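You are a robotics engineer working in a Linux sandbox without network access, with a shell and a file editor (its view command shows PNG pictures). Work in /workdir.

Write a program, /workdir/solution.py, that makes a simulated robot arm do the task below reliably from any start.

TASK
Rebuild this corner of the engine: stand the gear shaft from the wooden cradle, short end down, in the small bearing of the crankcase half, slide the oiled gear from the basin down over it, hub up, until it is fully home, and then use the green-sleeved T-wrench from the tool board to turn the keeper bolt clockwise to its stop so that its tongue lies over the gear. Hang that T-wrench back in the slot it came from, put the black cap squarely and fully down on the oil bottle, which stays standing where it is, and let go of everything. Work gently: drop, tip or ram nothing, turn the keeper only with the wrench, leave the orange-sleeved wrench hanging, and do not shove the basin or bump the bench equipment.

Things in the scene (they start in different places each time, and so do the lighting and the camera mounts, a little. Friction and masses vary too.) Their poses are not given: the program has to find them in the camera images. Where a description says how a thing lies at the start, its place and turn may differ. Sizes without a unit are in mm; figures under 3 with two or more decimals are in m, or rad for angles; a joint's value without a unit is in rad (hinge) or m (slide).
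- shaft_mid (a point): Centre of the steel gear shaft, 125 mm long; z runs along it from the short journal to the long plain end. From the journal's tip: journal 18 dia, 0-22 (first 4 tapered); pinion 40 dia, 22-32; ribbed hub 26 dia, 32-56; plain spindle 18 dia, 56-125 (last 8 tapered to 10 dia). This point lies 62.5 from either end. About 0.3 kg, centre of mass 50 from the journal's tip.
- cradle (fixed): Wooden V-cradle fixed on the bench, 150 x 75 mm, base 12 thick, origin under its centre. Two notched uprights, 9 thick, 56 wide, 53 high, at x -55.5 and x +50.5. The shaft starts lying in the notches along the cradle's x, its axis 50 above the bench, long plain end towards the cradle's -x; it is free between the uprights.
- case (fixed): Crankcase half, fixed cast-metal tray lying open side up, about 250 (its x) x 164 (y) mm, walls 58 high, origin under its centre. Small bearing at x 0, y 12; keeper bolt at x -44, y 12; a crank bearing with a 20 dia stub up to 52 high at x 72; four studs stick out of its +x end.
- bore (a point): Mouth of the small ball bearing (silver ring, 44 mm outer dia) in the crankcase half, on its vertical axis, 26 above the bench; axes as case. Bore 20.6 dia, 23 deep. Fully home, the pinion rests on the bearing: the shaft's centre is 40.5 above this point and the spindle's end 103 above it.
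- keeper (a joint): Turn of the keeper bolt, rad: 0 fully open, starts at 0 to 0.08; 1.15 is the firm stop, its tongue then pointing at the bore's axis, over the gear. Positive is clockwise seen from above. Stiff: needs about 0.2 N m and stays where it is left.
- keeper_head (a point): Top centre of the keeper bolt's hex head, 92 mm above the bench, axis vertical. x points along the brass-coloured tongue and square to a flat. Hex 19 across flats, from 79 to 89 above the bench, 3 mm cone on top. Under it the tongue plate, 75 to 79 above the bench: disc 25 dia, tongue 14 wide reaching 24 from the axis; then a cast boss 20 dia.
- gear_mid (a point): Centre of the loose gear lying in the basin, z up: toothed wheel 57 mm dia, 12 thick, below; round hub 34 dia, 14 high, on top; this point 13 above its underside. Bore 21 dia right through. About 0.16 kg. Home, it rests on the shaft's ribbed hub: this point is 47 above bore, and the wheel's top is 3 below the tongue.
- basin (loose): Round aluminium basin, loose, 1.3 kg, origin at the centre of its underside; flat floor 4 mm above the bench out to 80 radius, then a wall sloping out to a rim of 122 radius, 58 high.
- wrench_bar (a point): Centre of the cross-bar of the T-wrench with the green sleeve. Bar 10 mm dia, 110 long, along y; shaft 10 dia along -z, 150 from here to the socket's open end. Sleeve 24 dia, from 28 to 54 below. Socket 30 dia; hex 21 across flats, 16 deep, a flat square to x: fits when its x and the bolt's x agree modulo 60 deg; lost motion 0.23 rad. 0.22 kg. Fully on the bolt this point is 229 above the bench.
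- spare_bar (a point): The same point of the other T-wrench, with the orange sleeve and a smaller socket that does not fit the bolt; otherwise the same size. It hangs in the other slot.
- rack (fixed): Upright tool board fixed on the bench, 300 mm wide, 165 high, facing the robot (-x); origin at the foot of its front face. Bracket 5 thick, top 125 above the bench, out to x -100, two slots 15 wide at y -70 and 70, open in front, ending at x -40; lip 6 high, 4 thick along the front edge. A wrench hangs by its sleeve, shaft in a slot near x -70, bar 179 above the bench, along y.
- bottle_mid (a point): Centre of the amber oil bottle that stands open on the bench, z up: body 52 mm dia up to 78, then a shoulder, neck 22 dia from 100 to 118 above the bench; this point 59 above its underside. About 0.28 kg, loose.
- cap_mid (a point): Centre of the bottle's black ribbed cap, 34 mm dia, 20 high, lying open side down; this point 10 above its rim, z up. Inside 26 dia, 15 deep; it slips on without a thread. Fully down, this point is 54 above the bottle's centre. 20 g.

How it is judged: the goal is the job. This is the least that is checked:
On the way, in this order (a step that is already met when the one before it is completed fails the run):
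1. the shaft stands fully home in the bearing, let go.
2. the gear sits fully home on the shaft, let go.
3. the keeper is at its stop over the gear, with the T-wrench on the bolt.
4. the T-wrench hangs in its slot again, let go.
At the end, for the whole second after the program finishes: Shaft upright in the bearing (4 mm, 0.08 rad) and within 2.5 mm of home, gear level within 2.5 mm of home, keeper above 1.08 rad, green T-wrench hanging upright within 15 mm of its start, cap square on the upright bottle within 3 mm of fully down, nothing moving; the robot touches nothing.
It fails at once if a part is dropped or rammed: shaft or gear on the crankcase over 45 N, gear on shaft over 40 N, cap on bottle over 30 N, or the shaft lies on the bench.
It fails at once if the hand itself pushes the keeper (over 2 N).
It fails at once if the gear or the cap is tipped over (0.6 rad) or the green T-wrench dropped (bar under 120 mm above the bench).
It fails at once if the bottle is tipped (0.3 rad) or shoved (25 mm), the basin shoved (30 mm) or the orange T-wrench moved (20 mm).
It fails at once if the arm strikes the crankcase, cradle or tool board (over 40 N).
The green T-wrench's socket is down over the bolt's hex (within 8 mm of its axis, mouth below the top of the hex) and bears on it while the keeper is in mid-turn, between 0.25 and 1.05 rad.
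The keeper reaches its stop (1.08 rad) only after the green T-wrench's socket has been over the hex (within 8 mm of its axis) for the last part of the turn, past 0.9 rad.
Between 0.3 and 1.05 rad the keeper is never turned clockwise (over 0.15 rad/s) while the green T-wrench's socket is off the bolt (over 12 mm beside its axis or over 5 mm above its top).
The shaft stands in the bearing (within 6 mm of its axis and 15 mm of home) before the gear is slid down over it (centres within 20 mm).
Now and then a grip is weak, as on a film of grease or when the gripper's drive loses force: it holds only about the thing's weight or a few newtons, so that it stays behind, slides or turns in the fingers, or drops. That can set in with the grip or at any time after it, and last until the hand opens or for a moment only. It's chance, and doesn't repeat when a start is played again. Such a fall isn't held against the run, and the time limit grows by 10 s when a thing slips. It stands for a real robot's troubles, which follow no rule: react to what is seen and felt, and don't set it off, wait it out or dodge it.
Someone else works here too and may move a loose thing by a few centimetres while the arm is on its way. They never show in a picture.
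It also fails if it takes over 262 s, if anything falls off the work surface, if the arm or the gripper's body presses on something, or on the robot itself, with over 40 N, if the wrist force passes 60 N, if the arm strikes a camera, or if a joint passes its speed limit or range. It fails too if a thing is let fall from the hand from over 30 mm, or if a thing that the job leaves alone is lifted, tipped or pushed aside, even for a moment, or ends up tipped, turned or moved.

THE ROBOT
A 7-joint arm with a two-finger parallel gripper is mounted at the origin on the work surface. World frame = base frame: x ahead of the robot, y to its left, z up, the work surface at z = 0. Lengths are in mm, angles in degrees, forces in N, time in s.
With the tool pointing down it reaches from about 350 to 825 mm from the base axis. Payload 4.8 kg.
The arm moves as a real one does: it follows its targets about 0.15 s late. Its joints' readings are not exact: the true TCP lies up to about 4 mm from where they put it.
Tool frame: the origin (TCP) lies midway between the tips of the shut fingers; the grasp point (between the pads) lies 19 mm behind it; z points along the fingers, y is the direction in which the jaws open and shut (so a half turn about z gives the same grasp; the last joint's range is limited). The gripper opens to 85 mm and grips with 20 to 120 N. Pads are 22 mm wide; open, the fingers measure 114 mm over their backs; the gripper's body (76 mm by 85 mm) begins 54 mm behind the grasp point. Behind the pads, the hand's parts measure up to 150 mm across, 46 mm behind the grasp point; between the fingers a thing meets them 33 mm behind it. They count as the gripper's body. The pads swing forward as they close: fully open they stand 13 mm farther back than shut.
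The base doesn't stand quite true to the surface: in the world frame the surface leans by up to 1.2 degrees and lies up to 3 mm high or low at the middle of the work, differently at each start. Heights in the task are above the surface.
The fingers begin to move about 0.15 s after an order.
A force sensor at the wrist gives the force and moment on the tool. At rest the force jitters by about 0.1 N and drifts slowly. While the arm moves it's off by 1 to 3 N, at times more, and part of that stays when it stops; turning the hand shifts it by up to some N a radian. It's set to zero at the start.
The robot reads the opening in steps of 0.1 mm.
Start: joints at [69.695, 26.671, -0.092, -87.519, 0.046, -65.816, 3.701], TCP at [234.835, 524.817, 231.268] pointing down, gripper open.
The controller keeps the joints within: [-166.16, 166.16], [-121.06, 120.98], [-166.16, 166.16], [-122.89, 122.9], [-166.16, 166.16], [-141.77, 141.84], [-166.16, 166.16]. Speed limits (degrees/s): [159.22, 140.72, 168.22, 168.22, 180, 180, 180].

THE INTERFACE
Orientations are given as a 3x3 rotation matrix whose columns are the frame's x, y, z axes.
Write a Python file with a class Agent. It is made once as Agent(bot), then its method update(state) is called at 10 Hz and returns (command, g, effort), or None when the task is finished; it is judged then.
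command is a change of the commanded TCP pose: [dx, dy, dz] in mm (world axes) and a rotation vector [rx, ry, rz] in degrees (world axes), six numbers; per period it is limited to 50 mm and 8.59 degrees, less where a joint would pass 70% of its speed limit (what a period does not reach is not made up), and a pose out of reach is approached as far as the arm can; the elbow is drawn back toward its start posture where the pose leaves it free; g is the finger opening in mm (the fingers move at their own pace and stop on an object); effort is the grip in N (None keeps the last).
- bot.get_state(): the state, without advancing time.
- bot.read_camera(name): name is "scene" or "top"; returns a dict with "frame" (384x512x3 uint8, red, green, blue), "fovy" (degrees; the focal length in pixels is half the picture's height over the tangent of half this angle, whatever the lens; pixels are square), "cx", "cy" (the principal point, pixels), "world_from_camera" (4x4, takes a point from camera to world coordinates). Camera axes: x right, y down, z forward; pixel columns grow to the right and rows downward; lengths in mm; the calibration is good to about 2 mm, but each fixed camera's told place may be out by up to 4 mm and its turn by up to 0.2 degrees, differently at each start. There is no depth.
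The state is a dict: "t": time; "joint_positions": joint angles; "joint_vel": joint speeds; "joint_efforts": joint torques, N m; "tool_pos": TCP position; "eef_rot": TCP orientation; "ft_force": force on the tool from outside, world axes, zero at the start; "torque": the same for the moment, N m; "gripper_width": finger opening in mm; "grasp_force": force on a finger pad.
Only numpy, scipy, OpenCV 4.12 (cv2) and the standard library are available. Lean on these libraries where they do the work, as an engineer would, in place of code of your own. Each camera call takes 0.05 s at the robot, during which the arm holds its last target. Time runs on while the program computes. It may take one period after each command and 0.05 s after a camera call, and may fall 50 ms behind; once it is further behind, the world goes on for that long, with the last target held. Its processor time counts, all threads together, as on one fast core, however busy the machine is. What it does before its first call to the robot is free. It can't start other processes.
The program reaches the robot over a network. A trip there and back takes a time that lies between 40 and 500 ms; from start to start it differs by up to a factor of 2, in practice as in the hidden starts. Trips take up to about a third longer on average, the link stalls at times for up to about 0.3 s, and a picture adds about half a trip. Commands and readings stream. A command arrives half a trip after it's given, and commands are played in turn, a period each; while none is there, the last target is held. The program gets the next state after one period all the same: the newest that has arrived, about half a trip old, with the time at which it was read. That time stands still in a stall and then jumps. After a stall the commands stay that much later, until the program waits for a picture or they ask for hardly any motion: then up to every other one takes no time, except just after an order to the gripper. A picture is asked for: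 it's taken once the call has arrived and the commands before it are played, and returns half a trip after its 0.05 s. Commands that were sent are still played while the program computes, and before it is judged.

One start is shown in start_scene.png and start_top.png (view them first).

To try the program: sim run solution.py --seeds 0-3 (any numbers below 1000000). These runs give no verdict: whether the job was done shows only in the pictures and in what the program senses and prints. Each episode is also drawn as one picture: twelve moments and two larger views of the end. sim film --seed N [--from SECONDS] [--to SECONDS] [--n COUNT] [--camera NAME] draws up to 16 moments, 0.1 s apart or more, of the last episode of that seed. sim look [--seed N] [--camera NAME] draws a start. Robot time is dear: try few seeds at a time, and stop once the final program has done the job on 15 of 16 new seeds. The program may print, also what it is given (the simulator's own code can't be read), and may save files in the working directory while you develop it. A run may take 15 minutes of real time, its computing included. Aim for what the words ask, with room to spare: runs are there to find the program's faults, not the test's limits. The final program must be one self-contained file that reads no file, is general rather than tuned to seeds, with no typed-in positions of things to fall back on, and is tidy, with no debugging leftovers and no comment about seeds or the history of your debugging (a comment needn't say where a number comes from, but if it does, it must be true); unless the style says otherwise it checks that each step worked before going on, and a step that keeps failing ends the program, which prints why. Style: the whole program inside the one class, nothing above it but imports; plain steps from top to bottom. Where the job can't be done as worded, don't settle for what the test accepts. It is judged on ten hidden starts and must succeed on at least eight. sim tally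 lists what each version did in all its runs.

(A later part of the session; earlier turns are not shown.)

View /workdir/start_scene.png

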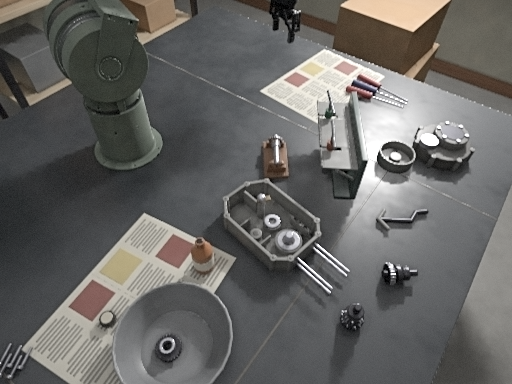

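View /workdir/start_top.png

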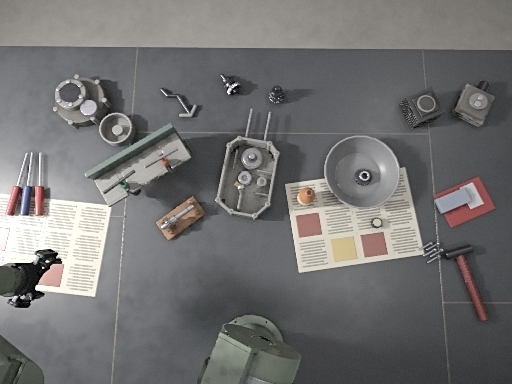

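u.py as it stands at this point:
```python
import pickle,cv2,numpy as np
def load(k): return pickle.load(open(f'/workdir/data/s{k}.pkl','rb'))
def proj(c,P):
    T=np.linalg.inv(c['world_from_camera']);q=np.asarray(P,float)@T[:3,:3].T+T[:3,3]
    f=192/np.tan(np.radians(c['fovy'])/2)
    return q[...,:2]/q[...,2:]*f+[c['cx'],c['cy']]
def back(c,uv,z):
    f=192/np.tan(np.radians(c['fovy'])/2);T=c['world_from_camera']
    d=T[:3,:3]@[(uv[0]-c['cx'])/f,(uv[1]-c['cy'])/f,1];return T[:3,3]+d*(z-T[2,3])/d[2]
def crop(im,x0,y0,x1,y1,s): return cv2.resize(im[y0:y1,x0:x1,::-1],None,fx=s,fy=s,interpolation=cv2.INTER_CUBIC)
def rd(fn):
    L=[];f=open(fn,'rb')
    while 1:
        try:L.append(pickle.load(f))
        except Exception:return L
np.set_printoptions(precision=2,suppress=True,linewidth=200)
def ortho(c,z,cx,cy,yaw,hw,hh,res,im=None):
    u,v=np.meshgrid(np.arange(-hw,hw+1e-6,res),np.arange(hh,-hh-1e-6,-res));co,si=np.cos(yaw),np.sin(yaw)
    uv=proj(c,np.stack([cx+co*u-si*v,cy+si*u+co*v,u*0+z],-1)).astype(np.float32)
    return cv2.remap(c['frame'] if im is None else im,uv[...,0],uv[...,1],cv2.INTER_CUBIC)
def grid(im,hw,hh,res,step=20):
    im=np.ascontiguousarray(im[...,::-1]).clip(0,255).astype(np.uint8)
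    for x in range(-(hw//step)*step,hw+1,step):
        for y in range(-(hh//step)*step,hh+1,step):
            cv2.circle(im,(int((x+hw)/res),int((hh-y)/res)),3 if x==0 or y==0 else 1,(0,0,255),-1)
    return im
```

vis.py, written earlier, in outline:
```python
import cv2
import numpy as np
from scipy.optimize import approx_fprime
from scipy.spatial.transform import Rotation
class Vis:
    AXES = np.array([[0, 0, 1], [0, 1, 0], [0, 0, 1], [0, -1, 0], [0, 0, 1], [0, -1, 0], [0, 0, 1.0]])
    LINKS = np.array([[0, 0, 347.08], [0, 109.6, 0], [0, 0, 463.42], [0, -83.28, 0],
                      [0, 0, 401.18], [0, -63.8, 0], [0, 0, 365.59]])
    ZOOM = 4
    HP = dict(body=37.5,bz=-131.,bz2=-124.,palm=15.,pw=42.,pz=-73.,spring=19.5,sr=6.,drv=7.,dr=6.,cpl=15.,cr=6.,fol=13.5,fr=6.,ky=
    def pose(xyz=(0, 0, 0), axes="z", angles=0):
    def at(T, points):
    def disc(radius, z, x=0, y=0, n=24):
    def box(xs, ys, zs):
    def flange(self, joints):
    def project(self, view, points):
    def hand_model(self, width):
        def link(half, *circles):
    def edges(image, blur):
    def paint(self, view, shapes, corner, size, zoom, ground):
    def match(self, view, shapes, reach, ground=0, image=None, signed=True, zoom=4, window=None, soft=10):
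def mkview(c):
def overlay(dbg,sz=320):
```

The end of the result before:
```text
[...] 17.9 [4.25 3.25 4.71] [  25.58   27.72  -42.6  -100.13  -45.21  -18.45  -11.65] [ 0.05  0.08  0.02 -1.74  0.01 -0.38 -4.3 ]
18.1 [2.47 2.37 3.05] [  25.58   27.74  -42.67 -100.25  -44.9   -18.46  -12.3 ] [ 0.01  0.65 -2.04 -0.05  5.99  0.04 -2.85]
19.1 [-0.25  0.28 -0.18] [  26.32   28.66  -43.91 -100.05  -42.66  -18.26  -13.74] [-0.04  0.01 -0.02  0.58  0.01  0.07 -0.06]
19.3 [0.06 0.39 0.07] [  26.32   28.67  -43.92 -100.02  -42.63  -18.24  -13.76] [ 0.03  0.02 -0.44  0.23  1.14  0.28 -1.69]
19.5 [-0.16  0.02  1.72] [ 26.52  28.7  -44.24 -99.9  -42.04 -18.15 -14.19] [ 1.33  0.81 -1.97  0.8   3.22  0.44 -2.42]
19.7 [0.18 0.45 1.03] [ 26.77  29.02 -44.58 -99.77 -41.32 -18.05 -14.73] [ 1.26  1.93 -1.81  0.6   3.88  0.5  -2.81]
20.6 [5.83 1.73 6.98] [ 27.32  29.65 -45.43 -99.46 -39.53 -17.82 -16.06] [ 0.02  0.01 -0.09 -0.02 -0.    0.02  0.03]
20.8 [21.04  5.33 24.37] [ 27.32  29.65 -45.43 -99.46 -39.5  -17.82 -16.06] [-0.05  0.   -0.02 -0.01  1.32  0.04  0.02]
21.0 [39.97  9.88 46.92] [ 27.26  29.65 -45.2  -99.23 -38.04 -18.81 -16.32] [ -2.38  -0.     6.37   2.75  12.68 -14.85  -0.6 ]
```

```bash
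cd /workdir; cat > t5.py <<'E'
from u import *
# bottle, cap, gear pixel positions in the 1.75x top mosaics
pts={0:((547,341),(609,419),(646,346)),1:((598,402),(664,367),(597,293)),2:((608,411),(656,438),(645,289)),7:((608,428),(566,407),(608,318)),13:((556,396),(577,355),(657,307))}
R=pickle.load(open('data/rough.pkl','rb'))
rows=[]
for k,ps in pts.items():
    d=load(k);row=[]
    W=[back(d['top'][0],np.array(p)/1.75,z) for p,z in zip(ps,(75,20,30))]
    r=R['rack'][k];W.append([r[0]-30*np.cos(r[2])-70*np.sin(r[2]),r[1]-30*np.sin(r[2])+70*np.cos(r[2]),160])
    for w,s in zip(W,(4.2,9,7,5)):
        for n in('top','scene'):
            u,v=proj(d[n][0],w);s2=s*(1.5 if n=='top' and s==4.2 else 1)
            row.append(cv2.warpAffine(d[n][0]['frame'][...,::-1],np.array([[s2,0,120-s2*u],[0,s2,120-s2*v]]),(240,240),flags=cv2.INTER_CUBIC))
    rows.append(np.hstack(row))
cv2.imwrite('pics/a.png',np.vstack(rows))
E
python3 t5.py
```

View /workdir/pics/a.png

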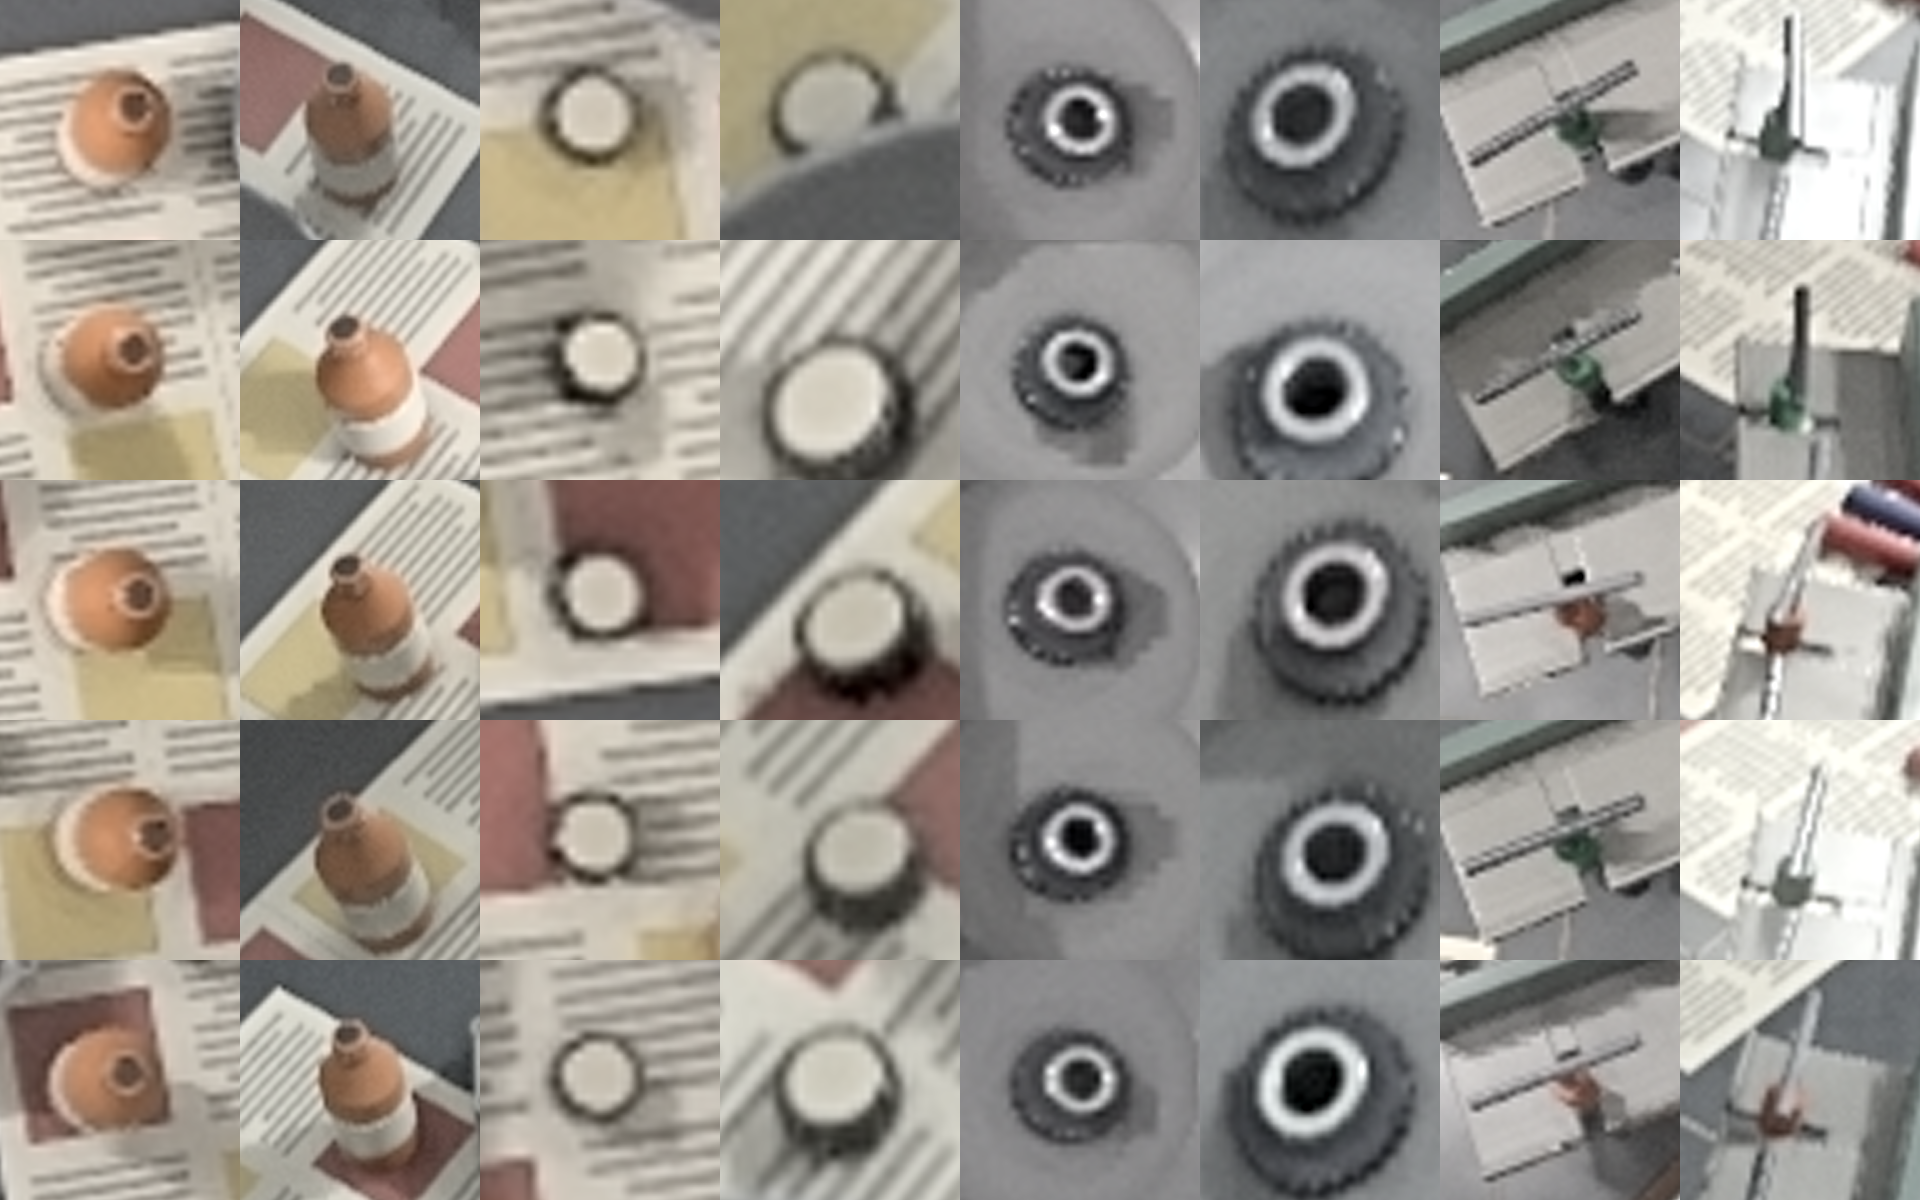

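```bash
cd /workdir; cat > p1.txt <<'E'
import cv2
import numpy as np
from scipy.optimize import approx_fprime, least_squares, minimize_scalar
from scipy.spatial.transform import Rotation


class Agent:
    """Rebuilds the engine corner. Lengths are in mm, angles in degrees, poses are 4x4 matrices.

    The arm is far too stiff to find its way by pushing, so it is guided by sight: painted models
    of the things and of the hand are matched to the pictures, and one Kalman filter estimates the
    errors of both cameras, of the joint readings and of the bench along with the things' places.
    Each step is a generator that yields one command per period.
    """

    class Failure(Exception):
        """A step cannot be done; the text says why."""

    JOINT_AXES = np.array([[0, 0, 1], [0, 1, 0], [0, 0, 1], [0, -1, 0], [0, 0, 1], [0, -1, 0], [0, 0, 1.0]])
    LINKS = np.array([[0, 0, 347.08], [0, 109.6, 0], [0, 0, 463.42], [0, -83.28, 0],
                      [0, 0, 401.18], [0, -63.8, 0], [0, 0, 365.59]])
    JOINT_RANGE = np.array([166, 121, 166, 122.9, 166, 141.7, 166])
    CASE_RIM = np.array([[-95, 82], [95, 82], [125, 50], [125, -52], [94, -82], [-79, -82], [-125, -46], [-125, 32.0]])

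    # Where each unknown sits in the filter's state; a thing has x, y and heading on the bench.
    SLOT = {"top": slice(0, 6), "scene": slice(6, 12), "joints": slice(12, 19), "bench": slice(19, 22),
            "case": slice(22, 25), "rack": slice(25, 28), "cradle": slice(28, 31), "shaft": slice(31, 34),
            "wrench": slice(34, 37), "basin": slice(37, 40), "gear": slice(40, 43),
            "bottle": slice(43, 46), "cap": slice(46, 49)}
    # Per thing: picture channel, whether light and dark can be trusted, landmark, least match score.
    LOOKS = {"case": ("grey", True, (0, 12, 45), 0.3), "rack": ("grey", False, (-40, 0, 140), 0.2),
             "cradle": ("amber", True, (0, 0, 12), 0.2), "shaft": ("amber", True, (0, 0, 50), 0.1),
             "wrench": ("green", True, (0, 0, 140), 0.1), "basin": ("grey", True, (0, 0, 58), 0.2),
             "gear": ("grey", True, (0, 0, 30), 0.4), "bottle": ("grey", True, (0, 0, 118), 0.3),
             "cap": ("grey", True, (0, 0, 20), 0.4)}

    def __init__(self, bot):
        self.bot = bot
        self.x = np.zeros(49)
        camera_error = [0.12] * 3 + [2.5] * 3
        self.cov = np.diag(np.square(camera_error * 2 + [0.15] * 7 + [0.6, 0.6, 2.5] + [0.0] * 27))
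        self.steps = self.job()
        self.state = self.aim = self.start_joints = None
        self.opening, self.effort = 85, 20

#STEPS
    # ------------------------------------------------------------------ finding things

    def survey(self):
        """Find every thing in the top picture, then sharpen all estimates with the scene picture."""
        top, scene = self.photograph("top"), self.photograph("scene")
        self.search(top, "case", range(-60, 61, 5))
        self.search(top, "rack", range(-60, 61, 4))
        self.search(top, "cradle", range(0, 180, 10))
        self.search(top, "basin")
        self.search(top, "gear", allowed=lambda xy: self.distance(xy, "basin") < 80)
        self.search(top, "bottle", allowed=self.open_bench)
        self.search(top, "cap", allowed=self.open_bench)

        # The cradle looks the same from both ends, but the shaft in it does not.
        x, y, heading = self.x[self.SLOT["cradle"]]
        fits = {}
        for turn in (heading, heading + 180):
            self.reset("shaft", (x, y, turn))
            fits[turn] = self.match_thing(top, "shaft", 4)[1]
        self.reset("shaft", (x, y, max(fits, key=fits.get)))

        fits = {}
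        for side in (-70, 70):
            spot = (*self.at(self.frame("rack", np.r_[np.zeros(22), self.x[22:]]), (-70, side, 0))[:2], self.x[self.SLOT["rack"]][2])
            self.reset("wrench", spot)
            fits[spot] = self.match_thing(top, "wrench", 4)[1]
        self.reset("wrench", max(fits, key=fits.get))
        for name in ("shaft", "wrench"):
            if not self.sight(top, name):
                raise self.Failure(f"the {name} is not to be seen")

        self.sight_hand(top)
        for name in ("case", "gear", "basin", "bottle", "cap", "cradle", "rack"):
            self.sight(scene, name)

    def open_bench(self, xy):
        """Which of these places are clear of the case, the board, the cradle and the basin."""
        free = self.distance(xy, "basin") > 122
        for name, low, high in (("case", (-125, -82), (125, 82)), ("rack", (-100, -150), (15, 150)),
                                ("cradle", (-95, -58), (95, 58))):
            local = self.at(np.linalg.inv(self.frame(name)), np.insert(xy, 2, 0, axis=-1))[..., :2]
            free &= ((local < low) | (local > high)).any(-1)
        return free

    def distance(self, xy, name):
        return np.linalg.norm(xy - self.frame(name)[:2, 3], axis=-1)

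    def search(self, top, name, headings=(0,), allowed=None):
        """Look for a thing over the whole reach of the arm, in the top picture rectified to a plan."""
        channel, signed, landmark, _ = self.LOOKS[name]
        shapes, height = self.model(name), landmark[2]
        if name == "bottle":
            channel, shapes, height = "amber", [(self.disc(26, 0), 1)], 75
        cell = 3.0
        plan = np.stack(np.meshgrid(np.arange(100, 950, cell), np.arange(-650, 650, cell)), -1)
        pixels = self.project(top, self.at(self.bench(), np.insert(plan, 2, height, axis=-1))).astype(np.float32)
        seen = self.seen_edges(cv2.remap(top[channel], pixels, None, cv2.INTER_LINEAR, borderMode=cv2.BORDER_REPLICATE), 1, signed)
        half = int(max(np.linalg.norm(points[:, :2], axis=1).max() for points, _ in shapes) / cell) + 4
        usable = 1 if allowed is None else allowed(plan)
        best = (-1, None)
        for heading in headings:
            outlines = [(self.at(self.pose(angles=heading), points)[:, :2] / cell + half, shade) for points, shade in shapes]
            drawn = self.drawn_edges(self.paint(outlines, (2 * half + 1,) * 2, 0), 1, signed)
            scores = sum(cv2.filter2D(seen[..., k], -1, drawn[..., k], borderType=cv2.BORDER_CONSTANT) for k in (0, 1))
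            _, score, _, (i, j) = cv2.minMaxLoc(scores * usable)
            best = max(best, (score, (*plan[j, i], heading)))
        self.reset(name, best[1])
        if len(headings) > 1:
            def misfit(heading):
                self.x[self.SLOT[name]][2] = heading
                return -self.match_thing(top, name, 3, zoom=2)[1]
            span = headings[1] - headings[0]
            bounds = (best[1][2] - span, best[1][2] + span)
            misfit(minimize_scalar(misfit, bounds=bounds, method="bounded", options={"xatol": 0.15}).x)
        if not self.sight(top, name):
            raise self.Failure(f"the {name} is not to be seen")

    # ------------------------------------------------------------------ the filter

    def reset(self, name, place, doubt=6.0):
        """Forget what was known of a thing's place and start again from a guess."""
        slot = self.SLOT[name]
        self.x[slot] = place
        self.cov[slot, :] = self.cov[:, slot] = 0
        self.cov[slot, slot] = np.diag([doubt ** 2, doubt ** 2, 0])

    def fuse(self, predict, measure, noise):
        """One Kalman update. measure(reach) gives the offset from the prediction, or None."""
        slope = approx_fprime(self.x, predict, 1e-3)
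        spread = slope @ self.cov @ slope.T + noise ** 2 * np.eye(len(slope))
        offset = measure(min(9, 1.5 + 3 * np.sqrt(spread.diagonal().max())))
        if offset is None or offset @ np.linalg.solve(spread, offset) > 14:
            return False
        gain = self.cov @ slope.T @ np.linalg.inv(spread)
        self.x += gain @ offset
        self.cov -= gain @ spread @ gain.T
        return True

    def sight(self, view, name):
        """Refine the estimates from a thing's place in a picture; False if it is not seen there."""
        _, _, landmark, least = self.LOOKS[name]

        def measure(reach):
            shift, score = self.match_thing(view, name, reach)
            return shift if score > least else None
        noise = 0.2 if name in ("case", "gear", "cap", "bottle") else 0.4
        return self.fuse(lambda x: self.project(view, self.at(self.frame(name, x), landmark), x), measure, noise)

    def sight_hand(self, view):
        """Refine the estimates from the hand's place in a picture."""
        def measure(reach):
            hand = self.hand(view["joints"])
            shapes = self.placed(hand, self.hand_model(view["width"]))
            window = np.vstack([points for points, _ in shapes[:-2]] + [self.at(hand, self.disc(38, -160))])
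            shift, score = self.match(view, shapes, reach, ground=1, window=window)
            return shift if score > 0.42 else None
        return self.fuse(lambda x: self.project(view, self.at(self.hand(view["joints"], x), (0, 0, -70)), x), measure, 0.3)

    def bench(self, x=None):
        roll, pitch, height = (self.x if x is None else x)[self.SLOT["bench"]]
        return self.pose((520, 0, height)) @ self.nudge((roll, pitch, 0)) @ self.pose((-520, 0, 0))

    def frame(self, name, x=None):
        """A thing's pose, with the origin on the bench under it."""
        east, north, heading = (self.x if x is None else x)[self.SLOT[name]]
        return self.bench(x) @ self.nudge((0, 0, heading), (east, north, 0))

    def hand(self, joints=None, x=None):
        """The true pose of the TCP."""
        joints = self.state["joint_positions"] if joints is None else joints
        return self.chain(joints + (self.x if x is None else x)[self.SLOT["joints"]])[-1]

    def chain(self, joints):
        """The pose at the end of each link; the last is the TCP."""
        pose, poses = np.eye(4), []
        for axis, link, angle in zip(self.JOINT_AXES, self.LINKS, joints):
            pose = pose @ self.nudge(axis * angle)
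            pose[:3, 3] += pose[:3, :3] @ link
            poses.append(pose)
        return poses[:-1] + [pose @ np.diag([-1, -1, 1, 1])]

    # ------------------------------------------------------------------ pictures

    def photograph(self, camera):
        shot = self.bot.read_camera(camera)
        self.state = self.bot.get_state()
        red, green, blue = cv2.split(shot["frame"].astype(np.float32))
        grey = (red + green + blue) / 3
        return {"camera": camera, "pose": shot["world_from_camera"], "centre": (shot["cx"], shot["cy"]),
                "focal": len(grey) / 2 / np.tan(np.radians(shot["fovy"] / 2)),
                "joints": self.state["joint_positions"], "width": self.state["gripper_width"], "grey": grey,
                "amber": 400 * np.clip(np.minimum(red - green, 2 * (green - blue)), 0, None) / (grey + 30),
                "green": 400 * np.clip(green - np.maximum(red, blue), 0, None) / (grey + 30)}

    def camera(self, view, x=None):
        error = (self.x if x is None else x)[self.SLOT[view["camera"]]]
        return view["pose"] @ self.nudge(error[:3], error[3:])

    def project(self, view, points, x=None):
        local = self.at(np.linalg.inv(self.camera(view, x)), points)
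        return local[..., :2] / local[..., 2:] * view["focal"] + view["centre"]

    def match_thing(self, view, name, reach, pose=None, zoom=4):
        channel, signed, _, _ = self.LOOKS[name]
        shapes = self.placed(self.frame(name) if pose is None else pose, self.model(name))
        hand = self.placed(self.hand(view["joints"]), self.hand_model(view["width"]))
        return self.match(view, shapes, reach, channel, signed, cover=hand, zoom=zoom)

    def match(self, view, shapes, reach, channel="grey", signed=True, ground=0, window=None, cover=(), zoom=4):
        """Slide a painting of the shapes over the picture: the best shift in pixels, and its score (at most 1)."""
        extent = self.project(view, np.vstack([points for points, _ in shapes]) if window is None else window)
        corner = extent.min(0) - 3
        size = np.int32((extent.max(0) + 3 - corner) * zoom)
        margin = int(reach * zoom)
        outlines = [((self.project(view, points) - corner) * zoom, shade) for points, shade in shapes]
        drawn = self.drawn_edges(self.paint(outlines, size, ground), zoom, signed)
        crop = cv2.warpAffine(view[channel], np.c_[np.eye(2), corner * zoom - margin] / zoom, tuple(size + 2 * margin),
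                              flags=cv2.INTER_CUBIC | cv2.WARP_INVERSE_MAP, borderMode=cv2.BORDER_REPLICATE)
        hidden = [((self.project(view, points) - corner) * zoom + margin, 0) for points, _ in cover]
        visible = cv2.erode(self.paint(hidden, size + 2 * margin, 1), None, iterations=zoom)
        scores = cv2.matchTemplate(self.seen_edges(crop, zoom, signed) * visible[..., None], drawn, cv2.TM_CCORR)
        _, score, _, (i, j) = cv2.minMaxLoc(scores)
        peak = np.array([i, j], float)
        if 0 < min(i, j) and max(i, j) < 2 * margin:
            for k, (before, top, after) in enumerate((scores[j, i - 1:i + 2], scores[j - 1:j + 2, i])):
                peak[k] += 0.5 * (before - after) / (before - 2 * top + after - 1e-9)
        return (peak - margin) / zoom, score

    @staticmethod
    def paint(outlines, size, ground):
        canvas = np.full((size[1], size[0]), ground, np.float32)
        for points, shade in outlines:
            cv2.fillConvexPoly(canvas, cv2.convexHull(np.int32(np.round(points * 16))), float(shade), cv2.LINE_8, 4)
        return canvas

    @staticmethod
    def gradient(image, blur, signed):
        """Edge vectors; unsigned ones have their angle doubled, so that opposite edges agree."""
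        image = cv2.GaussianBlur(image, (0, 0), blur)
        across, down = cv2.Sobel(image, cv2.CV_32F, 1, 0) / 8, cv2.Sobel(image, cv2.CV_32F, 0, 1) / 8
        strength = cv2.magnitude(across, down)[..., None]
        if signed:
            return np.dstack([across, down]), strength
        return np.dstack([across ** 2 - down ** 2, 2 * across * down]) / (strength + 1e-6), strength

    def seen_edges(self, image, zoom, signed):
        edges, strength = self.gradient(image, 0.3 * zoom, signed)
        return edges / np.sqrt(strength ** 2 + (10 / zoom) ** 2)

    def drawn_edges(self, canvas, zoom, signed):
        edges, strength = self.gradient(canvas, 0.5 * zoom, signed)
        return edges / (strength.sum() + 1e-6)

    # ------------------------------------------------------------------ models

    def model(self, name):
        """A thing as convex shapes with shades, painted in order on a ground of shade 0."""
        disc, box, drum = self.disc, self.box, self.drum
        if name == "case":
            corners = [disc(4, 58, *corner) for corner in self.CASE_RIM]
            walls = [(np.vstack([corners[k - 1], corners[k]]), 1) for k in range(8)]
            bosses = [(disc(7.5, 58, *corner), 1) for corner in self.CASE_RIM * 0.985]
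            return [(disc(22, 26, 0, 12), 2), (disc(10.3, 26, 0, 12), 0)] + walls + bosses
        if name == "rack":
            slots = [(box((-101, -40), (y - 7.5, y + 7.5), [125]), 0) for y in (-70, 70)]
            return [(box((-100, 0), (-146, 146), [125]), 1)] + slots + [(box((0, 15), (-150, 150), [165]), 2)]
        if name == "cradle":
            return [(box((-75, 75), (-37.5, 37.5), (0, 12)), 1)]
        if name == "shaft":
            lying = self.pose((62.5, 0, 50), "y", -90)
            return [(self.at(lying, points), -1) for points, _ in self.shaft_model()]
        if name == "wrench":
            return [(drum(12, 125, 151), 1), (drum(5, 151, 179), 0), (box((-5, 5), (-55, 55), [179]), 0)]
        if name == "basin":
            return [(disc(123, 58, n=48), 1), (disc(118, 58, n=48), 0)]
        if name == "gear":
            return [(drum(28, 4, 16), -0.5), (disc(17, 30), 1), (disc(10.5, 30), -1)]
        if name == "bottle":
            return [(disc(11.5, 118), 0.5), (disc(8.5, 118), -1)]
        return [(drum(17, 0, 20), -0.5), (disc(14, 20), 1)]

    def shaft_model(self):
        """The shaft, with the origin at the journal's tip."""
        return [(self.drum(radius, low, high), 1) for radius, low, high in
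                ((8, 0, 22), (19, 22, 32), (13, 32, 56), (9, 56, 117), (6, 117, 125))]

    def hand_model(self, width):
        """The gripper's four-bar linkage at this opening, as convex shapes in the tool frame."""
        def link(half_thickness, radius, *centres):
            outline = np.vstack([self.disc(radius, 0, *centre, n=12)[:, :2] for centre in centres])
            return np.vstack([np.insert(outline, 0, x, axis=1) for x in (-half_thickness, half_thickness)])
        swing = np.arcsin((width / 2 - 5.6) / 57.5)
        root, pivot = np.array([13.2, -101.7]), np.array([30.6, -107.7])
        knee = root + 57.5 * np.array([np.sin(swing), np.cos(swing)])
        elbow = pivot + 31.7 * np.array([np.cos(0.648 - swing), np.sin(0.648 - swing)])
        heel = knee + (18, -6)
        y, z = knee
        finger = [(self.box((-8, 8), (y - 8, y), (z + 7, z + 43.4)), 0.5),
                  (self.box((-6.5, 6.5), (y, y + 5.5), (z, z + 37)), 0),
                  (link(16, 6, root, 0.35 * root + 0.65 * knee), 0), (link(10, 6, root, knee), 0),
                  (link(4, 4.5, pivot, elbow), 0), (link(11.5, 6, elbow, heel), 0),
                  (link(10, 2.3, heel, knee, knee + (1, 5)), 0)]
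        palm = link(7.5, 6, *[(side * y, z) for side in (-1, 1) for y, z in ((30, -125), (36, -111), (36, -104), (15, -77.5))])
        body = np.vstack([self.drum(36, -174, -127.7), self.disc(30, -125)])
        return ([(points * (1, side, 1), shade) for points, shade in finger for side in (-1, 1)]
                + [(palm, 0), (body, 0), (self.drum(29.5, -260, -174), 0)])

    # ------------------------------------------------------------------ geometry

    @staticmethod
    def pose(position=(0, 0, 0), axes="z", angles=0):
        pose = np.eye(4)
        pose[:3, :3] = Rotation.from_euler(axes, angles, degrees=True).as_matrix()
        pose[:3, 3] = position
        return pose

    @staticmethod
    def nudge(rotation_vector, position=(0, 0, 0)):
        pose = np.eye(4)
        pose[:3, :3] = cv2.Rodrigues(np.radians(rotation_vector))[0]
        pose[:3, 3] = position
        return pose

    @staticmethod
    def at(pose, points):
        return np.asarray(points, float) @ pose[:3, :3].T + pose[:3, 3]

    def placed(self, pose, shapes):
        return [(self.at(pose, points), shade) for points, shade in shapes]

    @staticmethod
    def disc(radius, z, x=0, y=0, n=24):
        angles = np.linspace(0, 2 * np.pi, n, endpoint=False)
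        return np.c_[x + radius * np.cos(angles), y + radius * np.sin(angles), np.full(n, z)]

    def drum(self, radius, low, high):
        return np.vstack([self.disc(radius, low), self.disc(radius, high)])

    @staticmethod
    def box(xs, ys, zs):
        return np.array([[x, y, z] for x in xs for y in ys for z in zs], float)
E
cat > t6.py <<'E'
from u import *
from vis import overlay,sheet
import time,sys
cv2.setNumThreads(1)
src=open('p1.txt').read().replace('#STEPS','    def job(s): pass')
exec(src)
class Bot:
    def __init__(s,d): s.d=d
    def read_camera(s,n): return s.d[n][0]
    def get_state(s): return s.d['st']
def draw(A,v,shapes,ch='grey',sz=240):
    uv=A.project(v,np.vstack([p for p,_ in shapes]));c=(uv.min(0)+uv.max(0))/2;k=sz/((uv.max(0)-uv.min(0)).max()+10)
    im=cv2.warpAffine(v[ch],np.c_[np.eye(2)/k,c-sz/2/k],(sz,sz),flags=cv2.INTER_CUBIC|cv2.WARP_INVERSE_MAP)
    return overlay((im,A.paint([((A.project(v,p)-c)*k+sz/2,s) for p,s in shapes],(sz,sz),-7)),sz)
class D(Agent):
    def fuse(s,p,m,n):
        def m2(r):
            s.o=m(r);return s.o
        ok=super().fuse(p,m2,n);s.ok=ok;return ok
    def match(s,*a,**k):
        r=super().match(*a,**k);s.sc=r[1];return r
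    def sight(s,v,n):
        ok=super().sight(v,n);s.rec[v['camera'],n]=(s.sc,ok);return ok
if __name__=='__main__':
  ims=[];RES={}
  for k in range(16):
    A=D(Bot(load(k)));A.rec={};t=time.time()
    try:A.survey()
    except A.Failure as e: print(k,e)
    t=time.time()-t
    print(k,round(t,1),' '.join(f"{c[0]}{n[:3]}{sc:.2f}{'' if ok else '!'}"[0:] for (c,n),(sc,ok) in A.rec.items()).replace('0.','.'))
    inv=np.linalg.inv
    print('   bench',A.x[19:22],'shaft',(inv(A.frame('cradle'))@A.frame('shaft'))[:2,3],A.x[33].round(),'wr',(inv(A.frame('rack'))@A.frame('wrench'))[:2,3],'gear off',A.distance(A.frame('gear')[:2,3],'basin').round(),'cap-basin',A.distance(A.frame('cap')[:2,3],'basin').round(),'cap-bot',A.distance(A.frame('cap')[:2,3],'bottle').round())
    vs=[A.photograph(c) for c in('top','scene')]
    for v in vs:
      for n in A.LOOKS: RES.setdefault((v['camera'],n),[]).append(A.match_thing(v,n,2)[0])
    if k in (0,2,8,13): ims+=[draw(A,v,A.placed(A.frame(n),A.model(n)),A.LOOKS[n][0],210) for v in vs for n in A.LOOKS]
    pickle.dump(A.x,open(f'data/x{k}.pkl','wb'))
  for k,v in RES.items(): print(k,np.median(v,0),np.std(v,0))
  sheet(ims,'pics/a.png',9)
E
python3 t6.py
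```

View /workdir/pics/a.png

```text
0 2.8 tcas.83 trac.74 tcra.76 tbas.67 tgea.85 tbot.53 tcap.83 tsha.69 twre.62 scas.86 sgea.88 sbas.58 sbot.64 scap.58 scra.65 srac.65
   bench [0.77 0.08 2.2 ] shaft [ 1.02 -1.03] 123.0 wr [-68.12  68.33] gear off 14.0 cap-basin 158.0 cap-bot 180.0
1 2.3 tcas.79 trac.67 tcra.74 tbas.84 tgea.88 tbot.57 tcap.81 tsha.77 twre.56 scas.78 sgea.87 sbas.76 sbot.75 scap.88 scra.72 srac.60
   bench [0.03 1.04 0.24] shaft [-3.06 -2.18] 102.0 wr [-68.93  70.28] gear off 14.0 cap-basin 201.0 cap-bot 164.0
2 2.3 tcas.80 trac.68 tcra.71 tbas.73 tgea.85 tbot.51 tcap.90 tsha.57 twre.55 scas.81 sgea.87 sbas.71 sbot.71 scap.81 scra.67 srac.62
   bench [ 0.25 -0.71  1.34] shaft [-1.29 -4.77] 139.0 wr [-65.18 -70.43] gear off 11.0 cap-basin 278.0 cap-bot 112.0
3 2.3 tcas.84 trac.69 tcra.73 tbas.70 tgea.87 tbot.46 tcap.81 tsha.72 twre.56 scas.88 sgea.87 sbas.31 sbot.70 scap.83 scra.70 srac.55
   bench [0.38 0.41 1.99] shaft [ 3.74 -3.14] 125.0 wr [-68.52  70.92] gear off 25.0 cap-basin 216.0 cap-bot 122.0
4 3.0 tcas.80 trac.76 tcra.71 tbas.72 tgea.85 tbot.52 tcap.76 tsha.60 twre.60 scas.86 sgea.83 sbas.65 sbot.30 scap.83 scra.69 srac.63
   bench [ 0.59 -0.08  0.58] shaft [-3.29  0.33] 129.0 wr [-69.63  68.53] gear off 17.0 cap-basin 212.0 cap-bot 251.0
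5 2.8 tcas.84 trac.64 tcra.68 tbas.69 tgea.85 tbot.55 tcap.82 tsha.77 twre.49 scas.81 sgea.88 sbas.40 sbot.64 scap.62 scra.65 srac.65
   bench [0.95 0.24 0.82] shaft [-1.69 -3.81] 107.0 wr [-66.12 -69.14] gear off 6.0 cap-basin 156.0 cap-bot 220.0
6 2.5 tcas.85 trac.72 tcra.76 tbas.75 tgea.88 tbot.57 tcap.73 tsha.63 twre.53 scas.87 sgea.88 sbas.57 sbot.35 scap.83 scra.45 srac.61
   bench [ 1.   -0.11  0.89] shaft [0.85 0.74] 136.0 wr [-70.9  -68.76] gear off 21.0 cap-basin 200.0 cap-bot 165.0
7 2.4 tcas.81 trac.71 tcra.74 tbas.74 tgea.90 tbot.62 tcap.74 tsha.75 twre.58 scas.91 sgea.88 sbas.60 sbot.49 scap.82 scra.60 srac.59
   bench [ 0.15  0.66 -0.4 ] shaft [ 3.33 -1.46] 104.0 wr [-67.89  69.77] gear off 8.0 cap-basin 200.0 cap-bot 84.0
8 2.4 tcas.86 trac.63 tcra.71 tbas.64 tgea.91 tbot.61 tcap.79 tsha.68 twre.54 scas.82 sgea.89 sbas.43 sbot.21! scap.66 scra.49 srac.46
   bench [0.43 0.46 0.52] shaft [ 1.78 -2.58] 125.0 wr [-67.19 -69.14] gear off 20.0 cap-basin 159.0 cap-bot 213.0
9 2.6 tcas.84 trac.62 tcra.67 tbas.82 tgea.88 tbot.65 tcap.85 tsha.74 twre.49 scas.90 sgea.91 sbas.74 sbot.52 scap.84 scra.66! srac.64
   bench [-0.19  0.4   1.53] shaft [4.67 6.06] 95.0 wr [-63.96  71.41] gear off 11.0 cap-basin 293.0 cap-bot 146.0
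10 2.7 tcas.84 trac.68 tcra.69 tbas.78 tgea.86 tbot.51 tcap.79 tsha.67 twre.52 scas.88 sgea.86 sbas.68 sbot.50 scap.71 scra.61 srac.65
   bench [0.53 0.77 1.1 ] shaft [1.24 2.6 ] 113.0 wr [-66.44 -70.94] gear off 17.0 cap-basin 169.0 cap-bot 74.0
11 2.5 tcas.80 trac.66 tcra.70 tbas.70 tgea.87 tbot.53 tcap.87 tsha.65 twre.60 scas.87 sgea.88 sbas.43 sbot.27! scap.87 scra.68 srac.56
   bench [-0.34 -0.43  0.74] shaft [-2.66 -2.37] 132.0 wr [-68.39 -69.66] gear off 5.0 cap-basin 238.0 cap-bot 81.0
12 2.5 tcas.87 trac.64 tcra.78 tbas.79 tgea.87 tbot.62 tcap.44 tsha.81 twre.48 scas.82 sgea.90 sbas.79 sbot.62 scap.31! scra.68 srac.59
   bench [-0.46 -0.18 -0.37] shaft [-2.48 -1.87] 129.0 wr [-67.39  71.  ] gear off 14.0 cap-basin 835.0 cap-bot 865.0
13 2.6 tcas.82 trac.58 tcra.70 tbas.77 tgea.89 tbot.60 tcap.72 tsha.66 twre.47 scas.88 sgea.92 sbas.46 sbot.64 scap.36! scra.57 srac.68
   bench [-0.17  0.35  1.39] shaft [-2.6  -1.36] 136.0 wr [-66.14 -70.32] gear off 15.0 cap-basin 877.0 cap-bot 744.0
14 2.8 tcas.84 trac.61 tcra.69 tbas.66 tgea.89 tbot.62 tcap.64 tsha.66 twre.46 scas.86 sgea.88 sbas.46 sbot.65 scap.36! scra.59 srac.66
   bench [-0.33 -0.04  0.9 ] shaft [-0.96 -1.97] 131.0 wr [-75.48 -71.01] gear off 10.0 cap-basin 916.0 cap-bot 799.0
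15 2.5 tcas.87 trac.60 tcra.64 tbas.87 tgea.90 tbot.67 tcap.65 tsha.70 twre.47 scas.86 sgea.90 sbas.79 sbot.48 scap.29! scra.69 srac.67
   bench [ 0.6  -0.05 -0.13] shaft [-3.14 -2.52] 121.0 wr [-66.55 -70.65] gear off 10.0 cap-basin 693.0 cap-bot 727.0
('top', 'case') [-0.06 -0.01] [0.06 0.07]
('top', 'rack') [-0.03 -0.  ] [0.16 0.16]
('top', 'cradle') [ 0.14 -0.14] [0.44 0.46]
('top', 'shaft') [-0.02 -0.03] [0.04 0.07]
('top', 'wrench') [ 0.03 -0.02] [0.12 0.11]
('top', 'basin') [ 0.33 -0.3 ] [0.11 0.08]
('top', 'gear') [-0.04  0.08] [0.07 0.07]
('top', 'bottle') [-0.03 -0.13] [0.12 0.12]
('top', 'cap') [-0.01  0.05] [0.08 0.09]
('scene', 'case') [0.   0.02] [0.07 0.07]
('scene', 'rack') [ 0.05 -0.05] [0.13 0.15]
('scene', 'cradle') [-0.02 -0.03] [0.42 0.64]
('scene', 'shaft') [ 0.4 -1.4] [0.67 1.17]
('scene', 'wrench') [-0.94 -0.71] [0.94 0.75]
('scene', 'basin') [ 0.03 -0.22] [0.07 0.11]
('scene', 'gear') [0.03 0.08] [0.07 0.05]
('scene', 'bottle') [-0.05 -0.09] [0.48 0.12]
('scene', 'cap') [0.04 0.08] [0.69 0.72]
```

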